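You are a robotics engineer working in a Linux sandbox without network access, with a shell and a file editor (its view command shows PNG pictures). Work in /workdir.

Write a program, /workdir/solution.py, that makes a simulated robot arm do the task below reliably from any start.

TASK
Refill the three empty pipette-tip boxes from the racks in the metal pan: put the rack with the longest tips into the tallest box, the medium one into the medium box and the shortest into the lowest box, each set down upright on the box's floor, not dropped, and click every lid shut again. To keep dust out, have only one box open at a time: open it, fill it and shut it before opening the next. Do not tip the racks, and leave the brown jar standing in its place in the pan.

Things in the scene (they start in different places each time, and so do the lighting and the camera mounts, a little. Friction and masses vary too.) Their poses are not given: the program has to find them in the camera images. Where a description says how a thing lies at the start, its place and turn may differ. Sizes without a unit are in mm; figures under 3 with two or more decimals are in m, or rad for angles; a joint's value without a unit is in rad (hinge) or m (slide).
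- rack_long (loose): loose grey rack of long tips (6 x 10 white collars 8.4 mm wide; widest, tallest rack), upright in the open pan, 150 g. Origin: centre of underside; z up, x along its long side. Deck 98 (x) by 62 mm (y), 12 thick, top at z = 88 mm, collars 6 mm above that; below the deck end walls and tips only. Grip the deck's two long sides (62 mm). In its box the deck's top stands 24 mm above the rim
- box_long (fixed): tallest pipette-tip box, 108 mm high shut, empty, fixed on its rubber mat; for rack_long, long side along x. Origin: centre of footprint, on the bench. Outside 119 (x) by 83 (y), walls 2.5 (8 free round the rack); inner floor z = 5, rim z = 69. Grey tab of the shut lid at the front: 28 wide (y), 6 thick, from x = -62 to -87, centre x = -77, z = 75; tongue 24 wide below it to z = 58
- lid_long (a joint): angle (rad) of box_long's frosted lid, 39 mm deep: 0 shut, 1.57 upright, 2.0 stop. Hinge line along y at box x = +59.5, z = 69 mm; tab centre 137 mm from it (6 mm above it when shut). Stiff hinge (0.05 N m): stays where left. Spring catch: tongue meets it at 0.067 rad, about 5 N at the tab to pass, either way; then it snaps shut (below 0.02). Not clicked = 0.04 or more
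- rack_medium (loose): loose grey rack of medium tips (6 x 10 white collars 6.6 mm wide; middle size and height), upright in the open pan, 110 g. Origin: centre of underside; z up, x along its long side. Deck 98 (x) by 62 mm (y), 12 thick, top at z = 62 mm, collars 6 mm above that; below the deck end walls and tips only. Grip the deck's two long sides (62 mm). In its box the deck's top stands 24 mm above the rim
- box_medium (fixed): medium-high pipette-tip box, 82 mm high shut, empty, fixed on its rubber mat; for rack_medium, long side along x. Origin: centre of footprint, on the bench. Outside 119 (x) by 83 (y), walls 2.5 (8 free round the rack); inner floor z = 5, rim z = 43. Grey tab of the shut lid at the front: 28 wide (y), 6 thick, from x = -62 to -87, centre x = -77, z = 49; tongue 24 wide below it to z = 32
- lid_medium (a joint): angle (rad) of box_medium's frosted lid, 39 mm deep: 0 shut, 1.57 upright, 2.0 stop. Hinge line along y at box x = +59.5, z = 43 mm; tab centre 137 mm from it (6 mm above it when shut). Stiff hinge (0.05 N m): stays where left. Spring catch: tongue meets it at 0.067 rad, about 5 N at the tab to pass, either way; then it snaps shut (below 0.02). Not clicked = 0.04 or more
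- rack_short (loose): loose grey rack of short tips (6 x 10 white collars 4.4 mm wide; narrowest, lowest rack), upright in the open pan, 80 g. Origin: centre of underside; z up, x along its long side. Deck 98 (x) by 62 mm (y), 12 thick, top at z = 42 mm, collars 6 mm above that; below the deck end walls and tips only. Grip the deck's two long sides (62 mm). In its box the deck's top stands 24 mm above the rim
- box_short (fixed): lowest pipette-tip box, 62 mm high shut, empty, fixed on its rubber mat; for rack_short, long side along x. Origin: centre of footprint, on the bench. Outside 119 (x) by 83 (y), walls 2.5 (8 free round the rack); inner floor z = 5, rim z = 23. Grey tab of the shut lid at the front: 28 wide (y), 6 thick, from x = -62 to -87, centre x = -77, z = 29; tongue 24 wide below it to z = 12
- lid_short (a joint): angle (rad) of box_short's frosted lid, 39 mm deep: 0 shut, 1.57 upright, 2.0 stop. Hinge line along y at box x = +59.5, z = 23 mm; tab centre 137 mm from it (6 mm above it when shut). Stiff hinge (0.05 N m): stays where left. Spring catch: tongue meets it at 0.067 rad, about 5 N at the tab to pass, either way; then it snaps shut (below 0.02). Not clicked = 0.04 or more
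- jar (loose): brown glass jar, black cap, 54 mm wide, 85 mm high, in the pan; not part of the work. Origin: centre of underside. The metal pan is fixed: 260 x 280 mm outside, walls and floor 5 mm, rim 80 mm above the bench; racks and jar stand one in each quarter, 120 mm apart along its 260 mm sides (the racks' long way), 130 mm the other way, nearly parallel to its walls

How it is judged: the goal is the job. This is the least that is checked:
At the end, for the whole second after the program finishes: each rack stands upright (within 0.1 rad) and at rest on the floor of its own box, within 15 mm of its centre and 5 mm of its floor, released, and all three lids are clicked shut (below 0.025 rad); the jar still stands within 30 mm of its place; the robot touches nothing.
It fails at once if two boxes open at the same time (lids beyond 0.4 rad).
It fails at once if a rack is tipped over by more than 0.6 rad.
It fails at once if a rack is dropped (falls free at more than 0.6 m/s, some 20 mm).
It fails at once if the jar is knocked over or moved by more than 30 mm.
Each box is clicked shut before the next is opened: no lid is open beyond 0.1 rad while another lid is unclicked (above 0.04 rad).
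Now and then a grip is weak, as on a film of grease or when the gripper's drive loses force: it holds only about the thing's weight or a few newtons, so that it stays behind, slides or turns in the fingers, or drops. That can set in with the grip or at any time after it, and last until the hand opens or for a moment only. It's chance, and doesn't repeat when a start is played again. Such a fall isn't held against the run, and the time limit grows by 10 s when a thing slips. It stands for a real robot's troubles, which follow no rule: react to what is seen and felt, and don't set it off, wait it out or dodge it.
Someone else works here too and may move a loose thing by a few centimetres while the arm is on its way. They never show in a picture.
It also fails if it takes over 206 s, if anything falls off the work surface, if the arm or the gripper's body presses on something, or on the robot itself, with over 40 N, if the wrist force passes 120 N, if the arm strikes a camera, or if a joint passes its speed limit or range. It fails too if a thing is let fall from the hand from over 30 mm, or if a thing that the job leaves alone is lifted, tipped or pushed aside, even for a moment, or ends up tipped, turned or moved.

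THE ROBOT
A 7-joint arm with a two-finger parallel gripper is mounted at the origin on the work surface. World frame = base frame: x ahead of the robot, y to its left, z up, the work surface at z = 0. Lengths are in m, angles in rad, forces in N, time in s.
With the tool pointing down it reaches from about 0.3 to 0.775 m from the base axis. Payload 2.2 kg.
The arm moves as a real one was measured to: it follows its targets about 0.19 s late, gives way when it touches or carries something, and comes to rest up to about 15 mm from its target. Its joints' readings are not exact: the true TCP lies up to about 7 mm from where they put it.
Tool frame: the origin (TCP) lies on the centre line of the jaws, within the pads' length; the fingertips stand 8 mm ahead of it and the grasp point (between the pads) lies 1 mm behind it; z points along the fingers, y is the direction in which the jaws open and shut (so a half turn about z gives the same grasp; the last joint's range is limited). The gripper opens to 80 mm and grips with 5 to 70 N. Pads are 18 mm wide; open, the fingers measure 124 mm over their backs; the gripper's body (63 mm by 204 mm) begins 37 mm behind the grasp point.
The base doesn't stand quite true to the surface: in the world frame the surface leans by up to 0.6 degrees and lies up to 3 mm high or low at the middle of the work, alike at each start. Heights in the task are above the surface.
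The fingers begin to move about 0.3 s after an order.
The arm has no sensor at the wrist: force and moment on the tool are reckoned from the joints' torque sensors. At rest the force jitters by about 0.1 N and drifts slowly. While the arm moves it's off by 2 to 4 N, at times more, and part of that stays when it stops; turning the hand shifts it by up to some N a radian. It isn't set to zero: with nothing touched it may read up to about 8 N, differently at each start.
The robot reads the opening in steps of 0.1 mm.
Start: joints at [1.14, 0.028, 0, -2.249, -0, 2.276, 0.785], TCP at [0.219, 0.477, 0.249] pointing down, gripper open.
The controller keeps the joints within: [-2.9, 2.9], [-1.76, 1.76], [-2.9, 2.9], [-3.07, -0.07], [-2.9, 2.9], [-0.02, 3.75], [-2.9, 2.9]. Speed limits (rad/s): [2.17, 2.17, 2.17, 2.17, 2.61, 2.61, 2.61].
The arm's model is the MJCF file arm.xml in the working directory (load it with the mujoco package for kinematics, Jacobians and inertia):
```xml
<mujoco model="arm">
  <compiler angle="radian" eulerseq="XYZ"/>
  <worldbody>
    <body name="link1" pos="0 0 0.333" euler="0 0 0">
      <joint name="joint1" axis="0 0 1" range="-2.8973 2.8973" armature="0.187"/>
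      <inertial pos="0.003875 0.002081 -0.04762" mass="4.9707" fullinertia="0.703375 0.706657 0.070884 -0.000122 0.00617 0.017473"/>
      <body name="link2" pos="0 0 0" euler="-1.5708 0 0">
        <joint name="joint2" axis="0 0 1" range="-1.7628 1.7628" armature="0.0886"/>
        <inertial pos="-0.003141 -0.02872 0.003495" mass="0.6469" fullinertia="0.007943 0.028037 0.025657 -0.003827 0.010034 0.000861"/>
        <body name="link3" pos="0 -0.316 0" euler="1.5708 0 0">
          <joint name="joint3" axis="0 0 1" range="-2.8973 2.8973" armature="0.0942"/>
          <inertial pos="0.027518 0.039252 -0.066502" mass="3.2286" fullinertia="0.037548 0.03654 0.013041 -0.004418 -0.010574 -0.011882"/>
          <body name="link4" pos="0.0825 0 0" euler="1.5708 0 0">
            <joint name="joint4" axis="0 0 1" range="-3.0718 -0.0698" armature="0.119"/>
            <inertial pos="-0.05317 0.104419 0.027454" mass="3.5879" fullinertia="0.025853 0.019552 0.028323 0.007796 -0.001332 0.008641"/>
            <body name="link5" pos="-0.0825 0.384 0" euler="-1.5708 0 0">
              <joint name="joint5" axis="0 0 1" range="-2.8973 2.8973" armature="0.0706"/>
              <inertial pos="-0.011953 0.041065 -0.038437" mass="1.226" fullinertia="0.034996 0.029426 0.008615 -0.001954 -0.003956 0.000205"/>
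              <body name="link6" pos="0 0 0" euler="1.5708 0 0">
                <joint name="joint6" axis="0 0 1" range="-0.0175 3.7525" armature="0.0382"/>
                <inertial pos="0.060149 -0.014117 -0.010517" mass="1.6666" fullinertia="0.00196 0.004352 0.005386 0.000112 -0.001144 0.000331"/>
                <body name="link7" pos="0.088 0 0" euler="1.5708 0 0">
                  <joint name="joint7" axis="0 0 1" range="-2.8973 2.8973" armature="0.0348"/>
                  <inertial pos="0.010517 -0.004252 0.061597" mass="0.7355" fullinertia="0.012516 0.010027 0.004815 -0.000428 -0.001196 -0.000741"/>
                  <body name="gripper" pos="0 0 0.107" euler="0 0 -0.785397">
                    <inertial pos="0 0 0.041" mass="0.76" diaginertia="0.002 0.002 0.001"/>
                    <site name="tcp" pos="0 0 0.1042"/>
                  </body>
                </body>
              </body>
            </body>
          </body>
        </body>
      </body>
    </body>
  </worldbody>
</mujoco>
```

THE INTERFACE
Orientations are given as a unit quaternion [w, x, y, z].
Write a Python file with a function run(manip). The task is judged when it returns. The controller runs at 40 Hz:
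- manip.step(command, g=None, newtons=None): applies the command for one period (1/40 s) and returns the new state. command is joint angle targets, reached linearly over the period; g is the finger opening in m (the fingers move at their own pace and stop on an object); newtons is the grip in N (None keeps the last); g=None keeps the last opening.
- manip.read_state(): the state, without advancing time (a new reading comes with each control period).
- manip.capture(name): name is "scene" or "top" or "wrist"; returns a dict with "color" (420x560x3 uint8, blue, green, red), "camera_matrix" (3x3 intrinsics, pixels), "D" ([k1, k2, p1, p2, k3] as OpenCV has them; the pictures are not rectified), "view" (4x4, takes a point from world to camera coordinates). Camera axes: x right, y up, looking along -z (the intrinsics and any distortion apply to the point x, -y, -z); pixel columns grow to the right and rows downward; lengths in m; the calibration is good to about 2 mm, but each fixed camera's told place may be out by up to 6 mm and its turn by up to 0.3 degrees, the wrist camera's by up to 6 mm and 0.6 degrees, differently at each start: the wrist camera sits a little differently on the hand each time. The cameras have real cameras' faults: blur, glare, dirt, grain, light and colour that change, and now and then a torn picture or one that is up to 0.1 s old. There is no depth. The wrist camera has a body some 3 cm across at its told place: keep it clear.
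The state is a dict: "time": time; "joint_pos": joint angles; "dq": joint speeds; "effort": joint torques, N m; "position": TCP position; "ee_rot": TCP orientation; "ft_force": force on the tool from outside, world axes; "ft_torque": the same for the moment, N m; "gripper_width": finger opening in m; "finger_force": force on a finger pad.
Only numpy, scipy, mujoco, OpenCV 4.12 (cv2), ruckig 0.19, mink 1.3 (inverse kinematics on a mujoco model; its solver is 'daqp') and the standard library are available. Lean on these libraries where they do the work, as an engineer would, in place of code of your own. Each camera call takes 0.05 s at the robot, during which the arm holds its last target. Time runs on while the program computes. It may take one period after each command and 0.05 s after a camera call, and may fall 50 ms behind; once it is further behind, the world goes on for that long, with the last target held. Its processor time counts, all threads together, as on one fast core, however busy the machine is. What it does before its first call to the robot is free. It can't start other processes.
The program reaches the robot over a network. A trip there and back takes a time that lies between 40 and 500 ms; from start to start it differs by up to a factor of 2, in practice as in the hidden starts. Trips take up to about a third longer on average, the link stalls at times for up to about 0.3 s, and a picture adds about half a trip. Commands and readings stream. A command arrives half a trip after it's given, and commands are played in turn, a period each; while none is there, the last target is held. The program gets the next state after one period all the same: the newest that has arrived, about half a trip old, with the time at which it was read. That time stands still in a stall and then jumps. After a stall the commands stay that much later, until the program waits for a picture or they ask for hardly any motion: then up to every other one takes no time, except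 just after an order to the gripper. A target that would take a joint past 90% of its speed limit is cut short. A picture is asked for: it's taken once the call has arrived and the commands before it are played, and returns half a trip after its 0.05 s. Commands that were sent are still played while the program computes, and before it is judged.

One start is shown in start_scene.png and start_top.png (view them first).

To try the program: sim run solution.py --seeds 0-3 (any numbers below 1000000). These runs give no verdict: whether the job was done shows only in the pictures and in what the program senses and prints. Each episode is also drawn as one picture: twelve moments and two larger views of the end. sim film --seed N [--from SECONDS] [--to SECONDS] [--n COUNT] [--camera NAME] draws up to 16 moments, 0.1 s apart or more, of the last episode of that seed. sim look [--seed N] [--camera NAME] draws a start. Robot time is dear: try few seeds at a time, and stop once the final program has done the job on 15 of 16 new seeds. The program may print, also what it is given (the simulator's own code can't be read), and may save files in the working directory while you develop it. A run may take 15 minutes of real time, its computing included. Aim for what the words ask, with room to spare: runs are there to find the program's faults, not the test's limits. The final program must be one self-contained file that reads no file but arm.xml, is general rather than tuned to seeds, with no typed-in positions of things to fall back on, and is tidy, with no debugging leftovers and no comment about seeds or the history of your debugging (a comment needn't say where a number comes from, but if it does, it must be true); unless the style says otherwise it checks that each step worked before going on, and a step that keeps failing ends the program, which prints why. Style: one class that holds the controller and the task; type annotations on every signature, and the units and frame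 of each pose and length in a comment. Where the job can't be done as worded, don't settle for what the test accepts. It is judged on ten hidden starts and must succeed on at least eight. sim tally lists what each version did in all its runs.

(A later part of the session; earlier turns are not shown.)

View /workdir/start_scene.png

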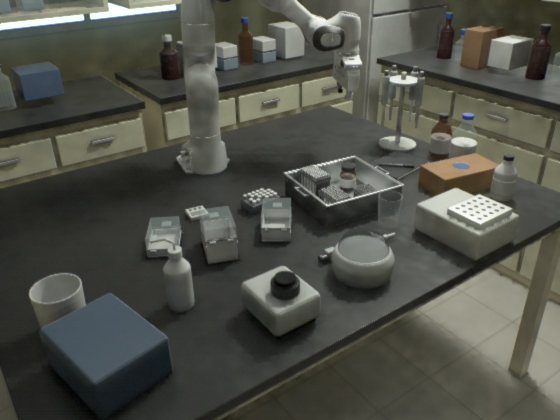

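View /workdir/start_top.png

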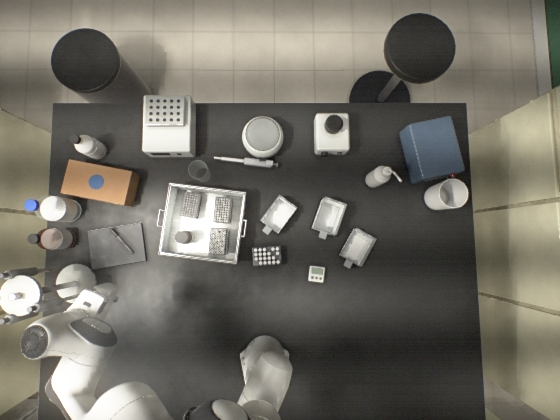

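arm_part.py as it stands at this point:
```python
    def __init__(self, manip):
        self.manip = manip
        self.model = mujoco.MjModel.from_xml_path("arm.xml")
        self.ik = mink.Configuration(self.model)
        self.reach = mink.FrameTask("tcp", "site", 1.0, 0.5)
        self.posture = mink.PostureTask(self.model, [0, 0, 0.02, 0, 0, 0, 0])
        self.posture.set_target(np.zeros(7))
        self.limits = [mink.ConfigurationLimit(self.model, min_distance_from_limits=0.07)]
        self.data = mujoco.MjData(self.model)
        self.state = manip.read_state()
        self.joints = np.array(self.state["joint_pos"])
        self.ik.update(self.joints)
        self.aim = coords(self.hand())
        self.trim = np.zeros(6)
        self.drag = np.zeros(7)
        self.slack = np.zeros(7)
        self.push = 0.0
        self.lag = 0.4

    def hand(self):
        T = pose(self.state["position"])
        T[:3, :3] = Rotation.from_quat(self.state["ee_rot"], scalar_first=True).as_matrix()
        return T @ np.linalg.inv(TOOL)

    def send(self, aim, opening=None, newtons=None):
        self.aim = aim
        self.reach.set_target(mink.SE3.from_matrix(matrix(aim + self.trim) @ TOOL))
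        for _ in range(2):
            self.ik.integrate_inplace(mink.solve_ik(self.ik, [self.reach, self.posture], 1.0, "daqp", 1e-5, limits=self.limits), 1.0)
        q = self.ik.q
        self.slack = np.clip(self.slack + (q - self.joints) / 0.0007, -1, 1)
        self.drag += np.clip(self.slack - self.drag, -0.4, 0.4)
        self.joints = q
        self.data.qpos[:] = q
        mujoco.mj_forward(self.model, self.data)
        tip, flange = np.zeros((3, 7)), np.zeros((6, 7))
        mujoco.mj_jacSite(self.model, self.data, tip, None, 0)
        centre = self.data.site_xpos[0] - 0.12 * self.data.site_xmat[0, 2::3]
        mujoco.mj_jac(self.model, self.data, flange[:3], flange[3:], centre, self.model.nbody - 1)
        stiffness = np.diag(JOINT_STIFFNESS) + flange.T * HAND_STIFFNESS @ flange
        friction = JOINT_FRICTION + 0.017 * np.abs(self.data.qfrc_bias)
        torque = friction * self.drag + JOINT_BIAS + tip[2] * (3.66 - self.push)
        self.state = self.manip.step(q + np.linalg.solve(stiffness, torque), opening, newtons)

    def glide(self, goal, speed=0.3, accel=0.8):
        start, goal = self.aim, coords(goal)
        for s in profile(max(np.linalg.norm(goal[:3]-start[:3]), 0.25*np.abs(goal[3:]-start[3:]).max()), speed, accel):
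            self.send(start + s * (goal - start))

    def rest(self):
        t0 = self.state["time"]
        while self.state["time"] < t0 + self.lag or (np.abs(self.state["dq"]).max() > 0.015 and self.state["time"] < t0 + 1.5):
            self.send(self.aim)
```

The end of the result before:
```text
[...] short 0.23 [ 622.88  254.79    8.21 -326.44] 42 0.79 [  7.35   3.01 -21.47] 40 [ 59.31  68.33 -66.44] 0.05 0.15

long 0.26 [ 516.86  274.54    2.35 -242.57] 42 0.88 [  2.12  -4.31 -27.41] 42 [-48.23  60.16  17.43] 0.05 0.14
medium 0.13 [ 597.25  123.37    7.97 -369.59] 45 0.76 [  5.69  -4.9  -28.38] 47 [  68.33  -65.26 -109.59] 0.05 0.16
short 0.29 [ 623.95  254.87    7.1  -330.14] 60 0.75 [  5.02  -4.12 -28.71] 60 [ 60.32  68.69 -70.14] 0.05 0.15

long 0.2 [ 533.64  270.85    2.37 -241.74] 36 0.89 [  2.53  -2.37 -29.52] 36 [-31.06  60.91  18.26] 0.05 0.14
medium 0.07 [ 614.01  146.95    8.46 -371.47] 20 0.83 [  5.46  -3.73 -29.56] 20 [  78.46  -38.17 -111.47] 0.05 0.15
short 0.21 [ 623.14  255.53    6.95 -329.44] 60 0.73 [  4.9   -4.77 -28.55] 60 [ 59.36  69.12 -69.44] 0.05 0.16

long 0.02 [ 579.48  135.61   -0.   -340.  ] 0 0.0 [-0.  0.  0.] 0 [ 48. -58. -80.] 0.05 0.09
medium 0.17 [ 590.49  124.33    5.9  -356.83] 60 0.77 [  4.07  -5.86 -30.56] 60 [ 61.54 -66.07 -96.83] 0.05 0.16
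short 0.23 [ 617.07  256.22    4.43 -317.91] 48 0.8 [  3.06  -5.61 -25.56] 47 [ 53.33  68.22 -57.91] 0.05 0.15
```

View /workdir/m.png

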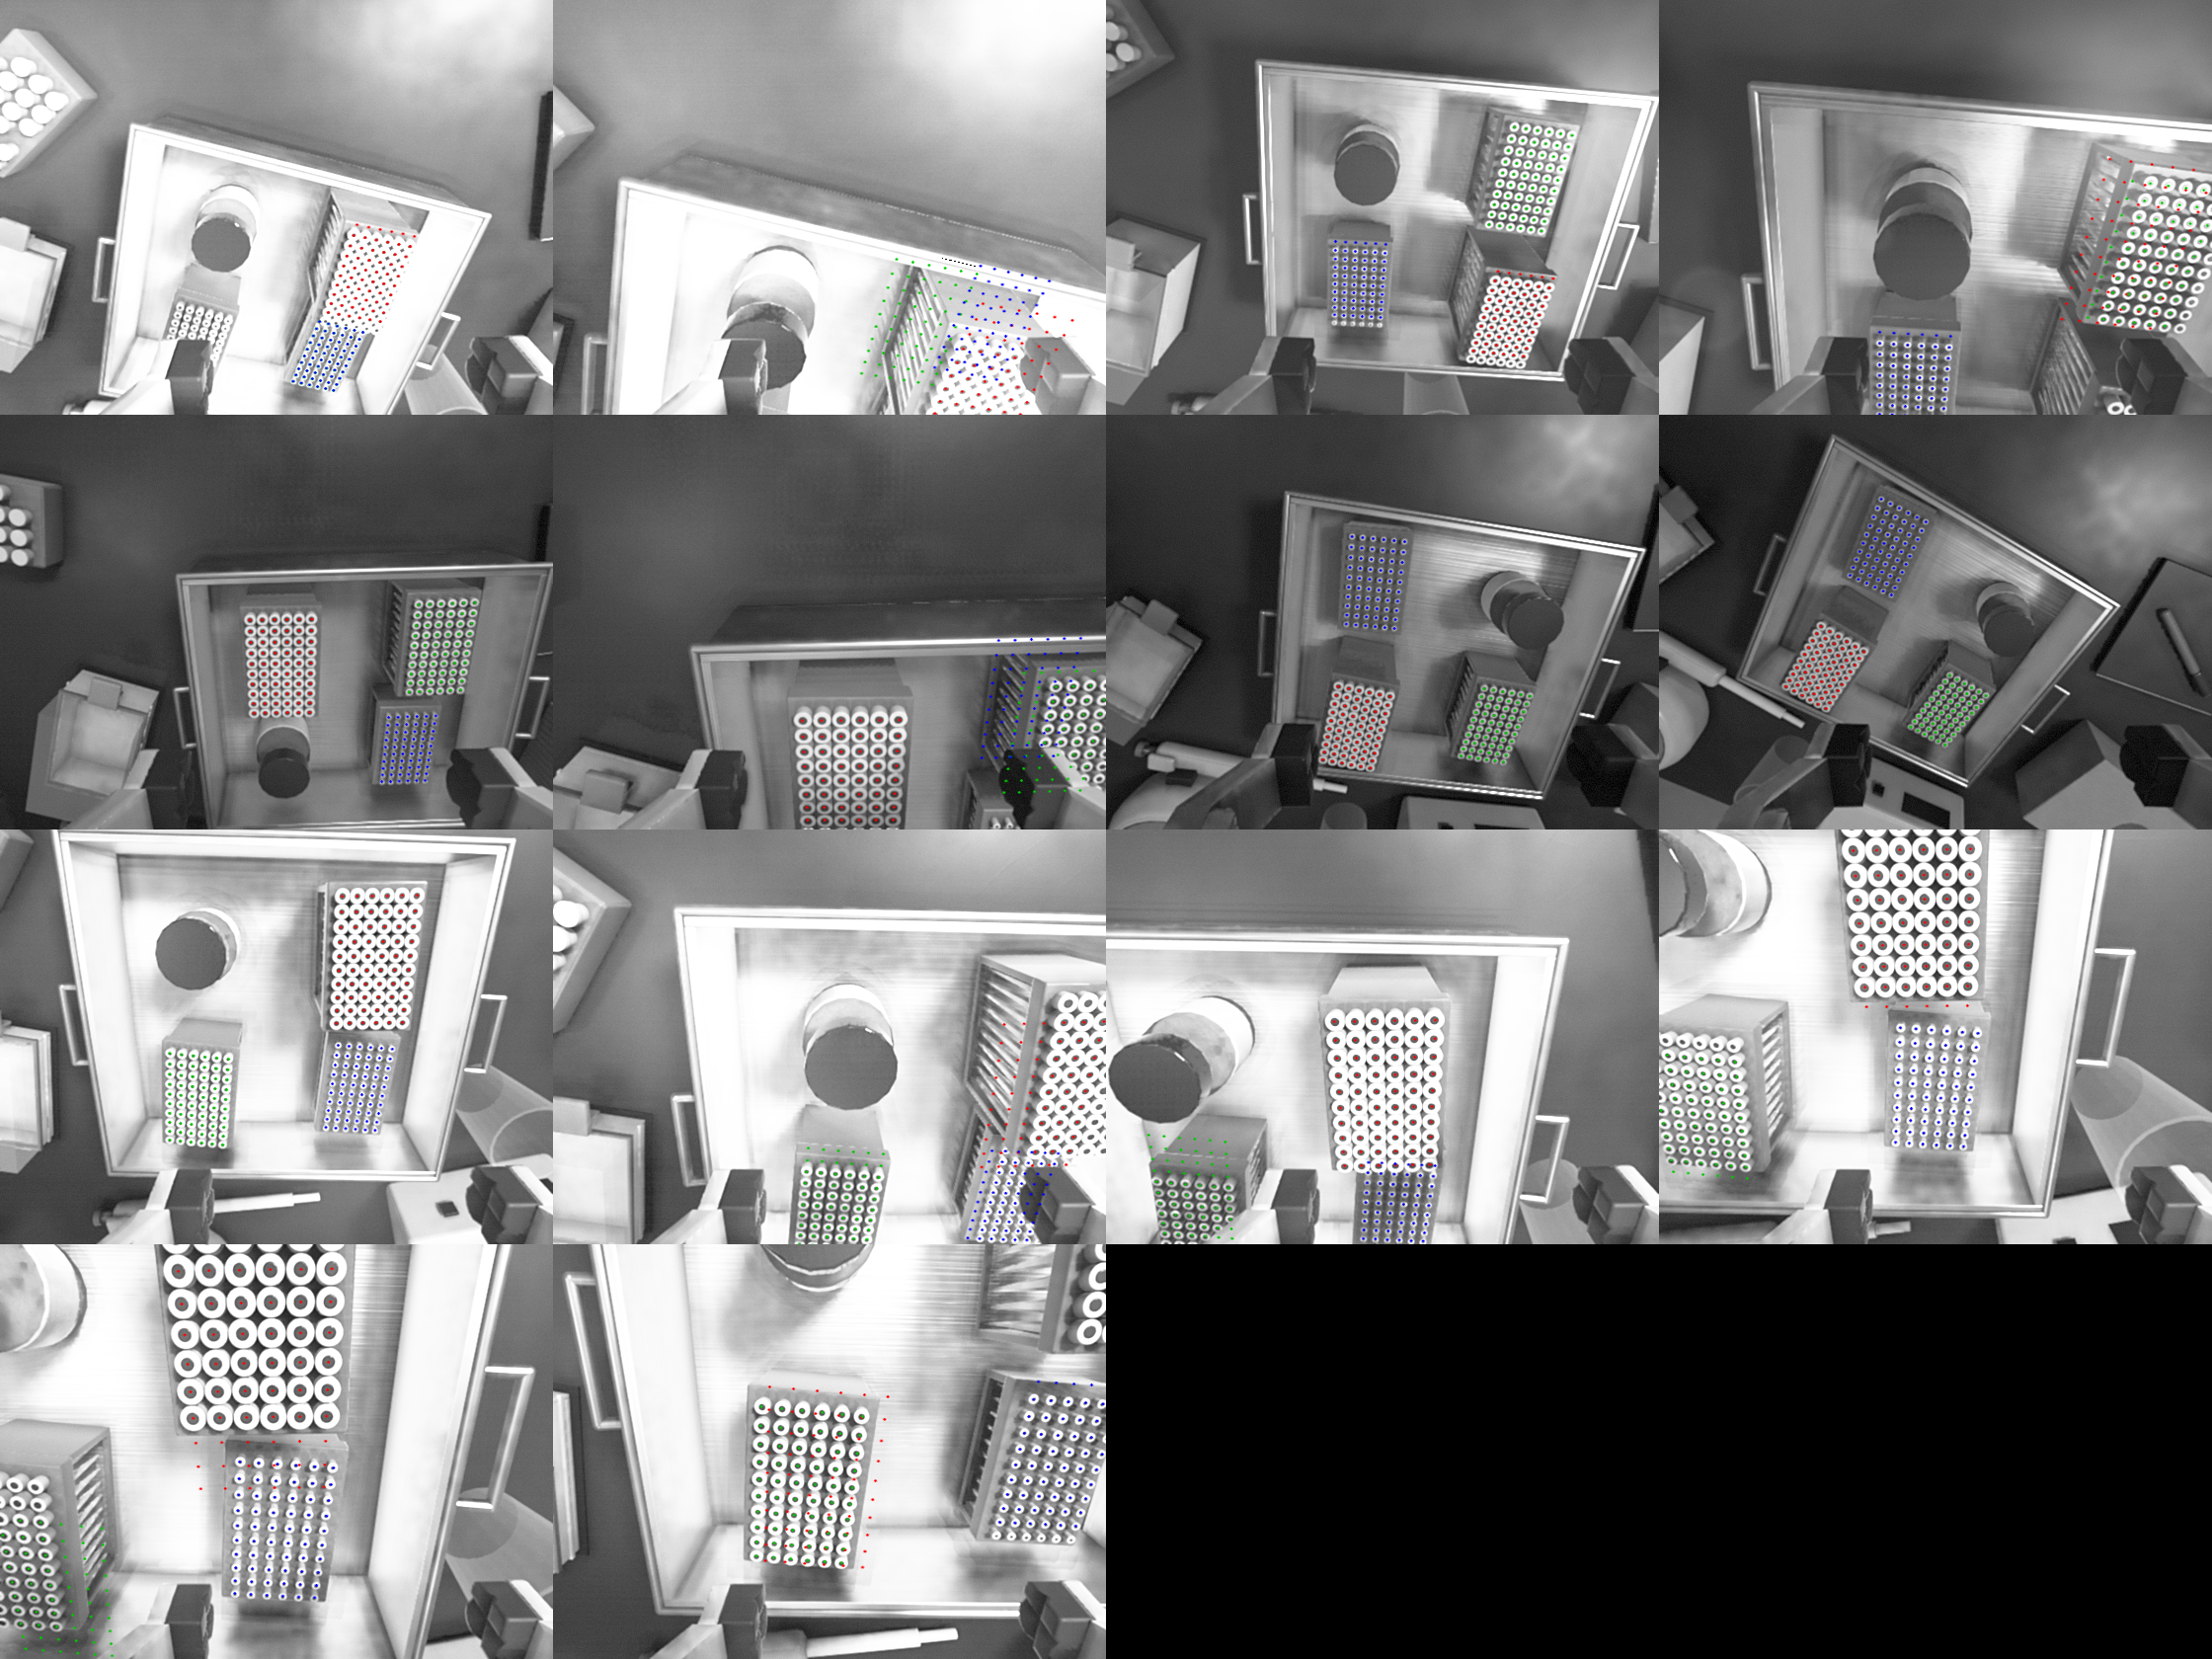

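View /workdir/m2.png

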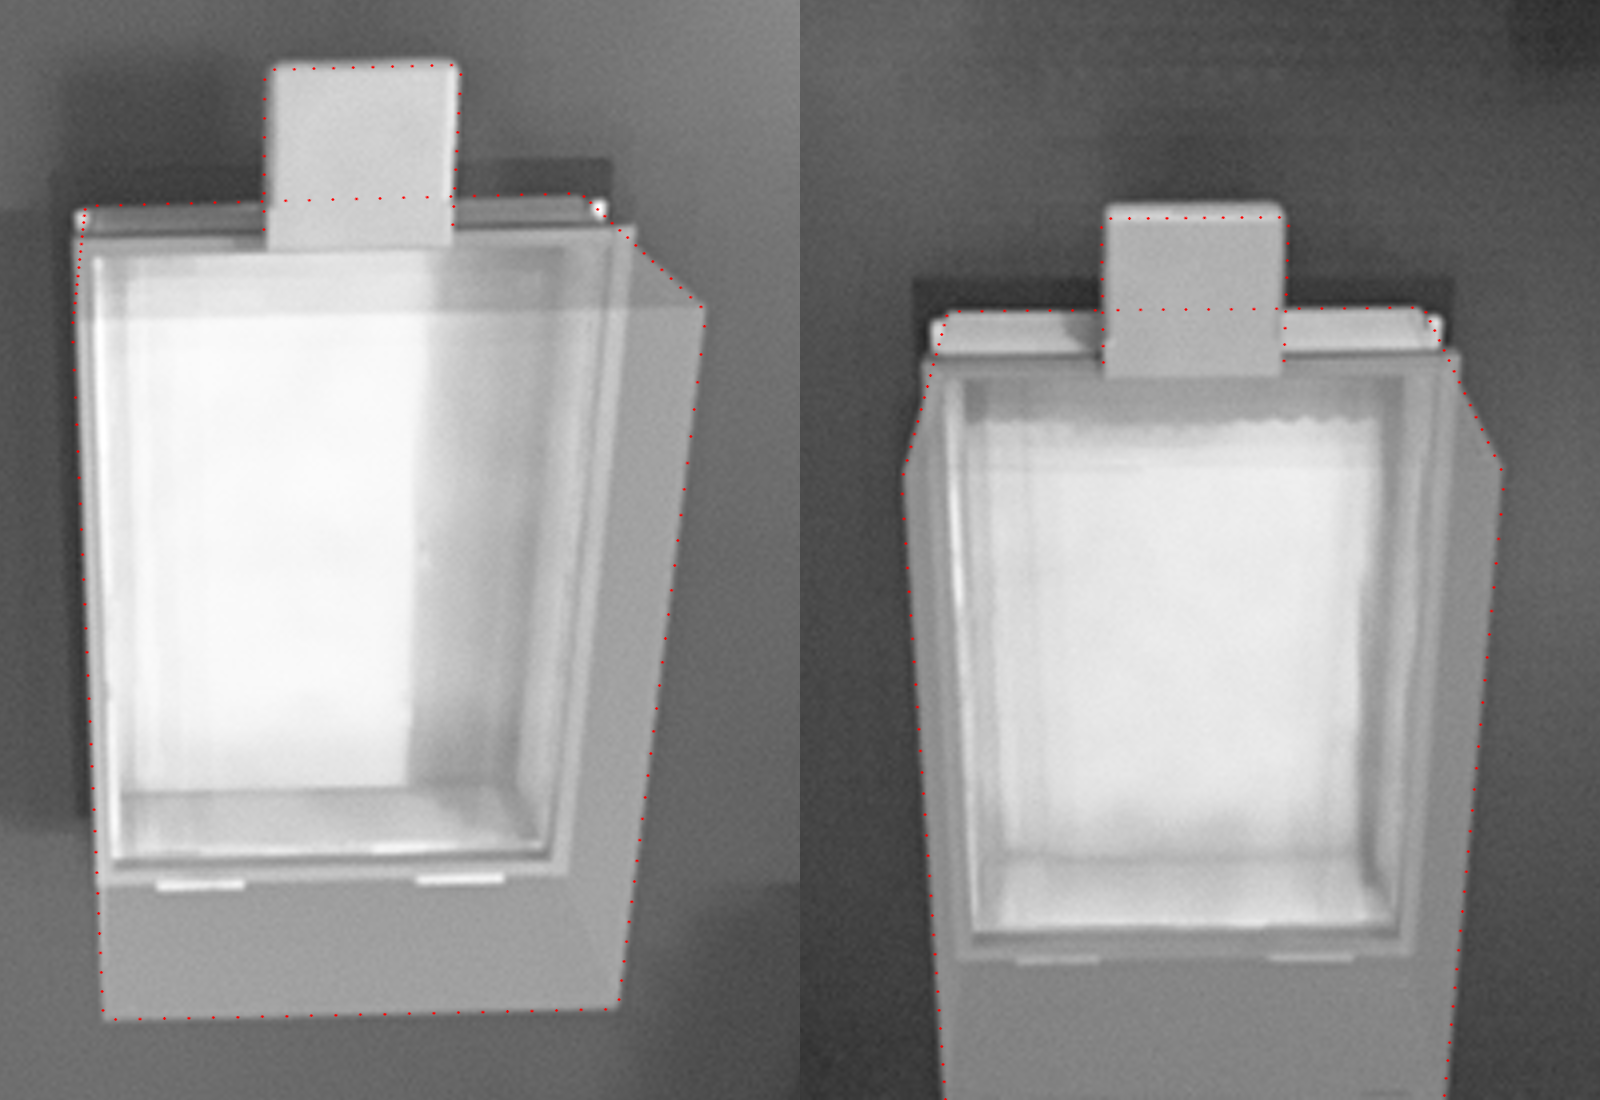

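```bash
cd /workdir; python - <<'E'
s=open('arm_part.py').read()
s=s.replace("self.trim = np.zeros(6)","self.trim = np.zeros(7)\n        self.rate = np.zeros(7)").replace("matrix(aim + self.trim)","matrix(aim)")
s=s.replace("        self.joints = q\n","        rate = (q - self.joints) / PERIOD\n        self.data.qacc[:] = 0\n        accel = (rate - self.rate) / PERIOD\n        self.joints, self.rate = q, rate\n")
s=s.replace("        self.state = self.manip.step(q +","        inertial = np.zeros(7)\n        mujoco.mj_mulM(self.model, self.data, inertial, accel)\n        torque += inertial\n        self.state = self.manip.step(q + self.trim +")
s+='''
    def correct(self):
        error = self.joints - self.state["joint_pos"]
        past = error * self.slack < -0.0007
        self.slack[past] = np.sign(error[past])
        error[past] = 0
        for _ in range(4):
            self.trim += error / 4
            self.send(self.aim)
'''
open('arm_part.py','w').write(s)
E
cat > ex4_body.py <<'E'
def run(manip):
    a=R_(manip); pics=[]; rng=np.random.default_rng(1)
    def snap(n):
        c=manip.capture(n); a.state=manip.read_state(); pics.append(dict(c,name=n,st=a.state,drag=a.drag.copy()))
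    snap('top');snap('scene');snap('wrist')
    _,pan=survey_pan(make_shot(pics[0]))
    def go(T,v=.3,n=2,q3=0):
        start,goal=a.aim,coords(T); q0=a.posture.target_q.copy(); t0=a.trim.copy()
        for s in profile(max(np.linalg.norm(goal[:3]-start[:3]), 0.25*np.abs(goal[3:]-start[3:]).max(),.4*abs(q3-q0[2])), v, .8):
            q=q0.copy(); q[2]+=s*(q3-q0[2]); a.posture.set_target(q); a.trim=t0*(1-s); a.send(start+s*(goal-start))
        o=[]
        for i in range(n):
            a.rest(); o.append((a.aim-coords(a.hand()))*1e3)
            if i<n-1: a.correct()
        print(round(a.state['time'],2),*o)
    for k,yaw in enumerate([-2,-2,-1.6,-1.3,-1,-.6,-.3,0,0,0,0,0,0,0,.3,.5,.6,0,0,0]):
        T=matrix(np.r_[pan[:2,3],.06,rng.uniform(-.3,.3),rng.uniform(-.25,.35),yaw])@pose((-.02,0,rng.uniform(.17,.28)))
        go(T,n=3 if 7<=k<=12 else 1,q3=rng.uniform(-.6,.6) if k>1 else 0); snap('wrist')
    pickle.dump(([],pics),open(f'data/e4_{os.getpid()}.pkl','wb'))
E
cat vis.py arm_head.py arm_part.py ex4_body.py > ex4.py; sim run ex4.py --seeds 1-2
```

```text
seed 1: ran (49.78 s, 0.5 s of it while the program computed)
  peaks (forces smoothed over 0.04 s; joint_speed as a share of its limit): {'wrist_N': 1.34, 'joint_speed': 0.66}
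  printed:
    3.44 [-1.   1.5 -0.1 -5.   0.5 -0.9]
    5.17 [ 0.9 -1.4 -0.  -2.9 -1.6 -1.2]
    7.21 [-0.6 -0.2 -1.  -3.2 -0.1  1.4]
    9.72 [-0.7  1.1 -0.6 -2.4  2.2  1.2]
    11.72 [ 0.  -0.5  0.6 -2.7  2.  -0.1]
    13.51 [ 0.5  0.2 -1.6 -2.5  1.5  0.5]
    15.73 [ 0.1  0.9  0.8 -1.9 -0.3 -3.8]
    18.64 [ 0.1  0.2 -1.2  1.8  1.9  0.7] [-0.6  0.5 -0.7  0.1  3.3 -0.2] [-0.2 -0.3  0.7 -1.4  0.2 -0.6]
    21.33 [ 0.  -0.5 -1.4 -0.7  2.3  1.2] [-0.1  0.8 -0.3  0.3  0.4  2.3] [-0.2  0.7  0.6  0.8 -1.4  0.9]
    24.47 [-0.5 -0.7  1.  -1.9 -0.4 -2.7] [ 0.9  0.7 -0.9  0.1 -1.4  0.2] [ 0.9  0.4 -0.9 -0.1 -0.3  0.1]
    27.55 [ 0.   1.  -1.5 -0.1  2.5  3.9] [-0.4 -0.2 -0.5 -1.6  2.7  0.6] [-0.7 -0.5 -0.  -1.7  1.7 -0.6]
    30.42 [-0.1 -0.1 -0.2 -0.7  2.6  1.1] [ 0.1 -0.1  0.1  0.1 -0.1 -0.1] [ 0.  -0.1  0.1  0.1 -0.2 -0.2]
    33.55 [-0.5 -0.3  1.1 -3.5 -1.3 -0.3] [ 0.5  0.9 -0.2  1.1 -2.   0.9] [ 0.8  0.2 -0.3  1.4 -0.7 -0.2]
    34.83 [-0.3  1.  -0.8  1.1 -0.   0.3]
    36.69 [ 1.4 -0.6 -1.8  0.9  2.1  1.4]
    39.42 [ 0.4  0.1  0.6  0.8 -1.   0.8]
    41.33 [ 0.5  0.9  0.7 -1.1 -0.7  1.1]
    43.78 [ 0.1  0.1  0.4 -2.  -0.  -1.4]
    45.98 [ 0.9 -0.  -1.   0.2  0.3 -1.3]
    48.16 [-0.8  0.2 -0.4  0.   0.4  1.7]
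seed 2: ran (49.27 s, 0.51 s of it while the program computed)
  peaks (forces smoothed over 0.04 s; joint_speed as a share of its limit): {'wrist_N': 1.37, 'joint_speed': 0.65}
  printed:
    3.45 [-0.9  1.4 -0.1 -4.8  0.6 -0.9]
    5.13 [ 0.7 -1.5  0.  -2.5 -1.6 -1.3]
    7.17 [-0.4 -0.3 -0.8 -2.2  0.9  1. ]
    9.6 [-0.6  1.  -0.1 -1.9  1.7  1.3]
    11.6 [ 0.1 -1.   0.8 -2.9 -1.1  0.8]
    13.32 [ 0.1 -0.1 -1.3 -2.6  1.4  0.3]
    15.47 [-0.3  1.   1.1  1.6  2.1 -2.9]
    18.32 [ 0.2 -0.2 -0.9  1.5  1.3  0.9] [-0.7  0.6 -0.4 -0.5  1.9  0.4] [-0.7  0.5  0.1 -1.2  0.8  0.8]
    21.07 [ 0.2 -0.7 -0.9 -1.   0.9  1.3] [-0.2  0.6 -0.1 -0.3  0.1  1.8] [-0.   0.2  0.2  0.2  0.1 -0.2]
    24.18 [-0.9 -0.9  1.6 -1.4 -1.1 -3.2] [ 0.6  0.5 -0.8 -0.2 -1.1  0.2] [ 0.6  0.2 -0.6 -0.3 -0.1  0.1]
    27.21 [-0.   0.6 -1.3 -0.   2.6  3.6] [-0.3  0.2 -0.6 -0.7  3.3  1.9] [-0.3 -0.3  0.7 -0.7  0.4 -0.8]
    29.98 [-0.2 -0.2  0.1 -0.3  2.3  1. ] [ 0.  -0.1  0.   0.  -0.2 -0.1] [ 0.  -0.1  0.   0.  -0.3 -0.2]
    33.24 [-1.  -0.1  1.7 -2.8 -1.8  0. ] [ 0.3  0.6  0.   1.2 -2.   1. ] [ 0.7  0.5 -0.1  1.9 -1.8  0.7]
    34.57 [-0.3  0.7 -0.5  0.6 -0.4  0.1]
    36.39 [ 0.8 -0.3 -1.3  0.2  1.9  2.2]
    39.2 [ 0.4 -0.1  0.5  0.6 -0.8  0.6]
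    40.96 [ 0.3  0.6  0.7 -0.6 -0.5  1.5]
    43.27 [-0.2  0.2  0.4 -1.4  0.3 -1.2]
    45.49 [ 0.5 -0.2 -0.6  0.3  0.5 -0.1]
    47.67 [-0.8 -0.  -0.3 -0.5 -0.4  1.4]
seed 1 drawn, picture: /workdir/pics/film_9_1.png
seed 2 drawn, picture: /workdir/pics/film_9_2.png
2 run
```

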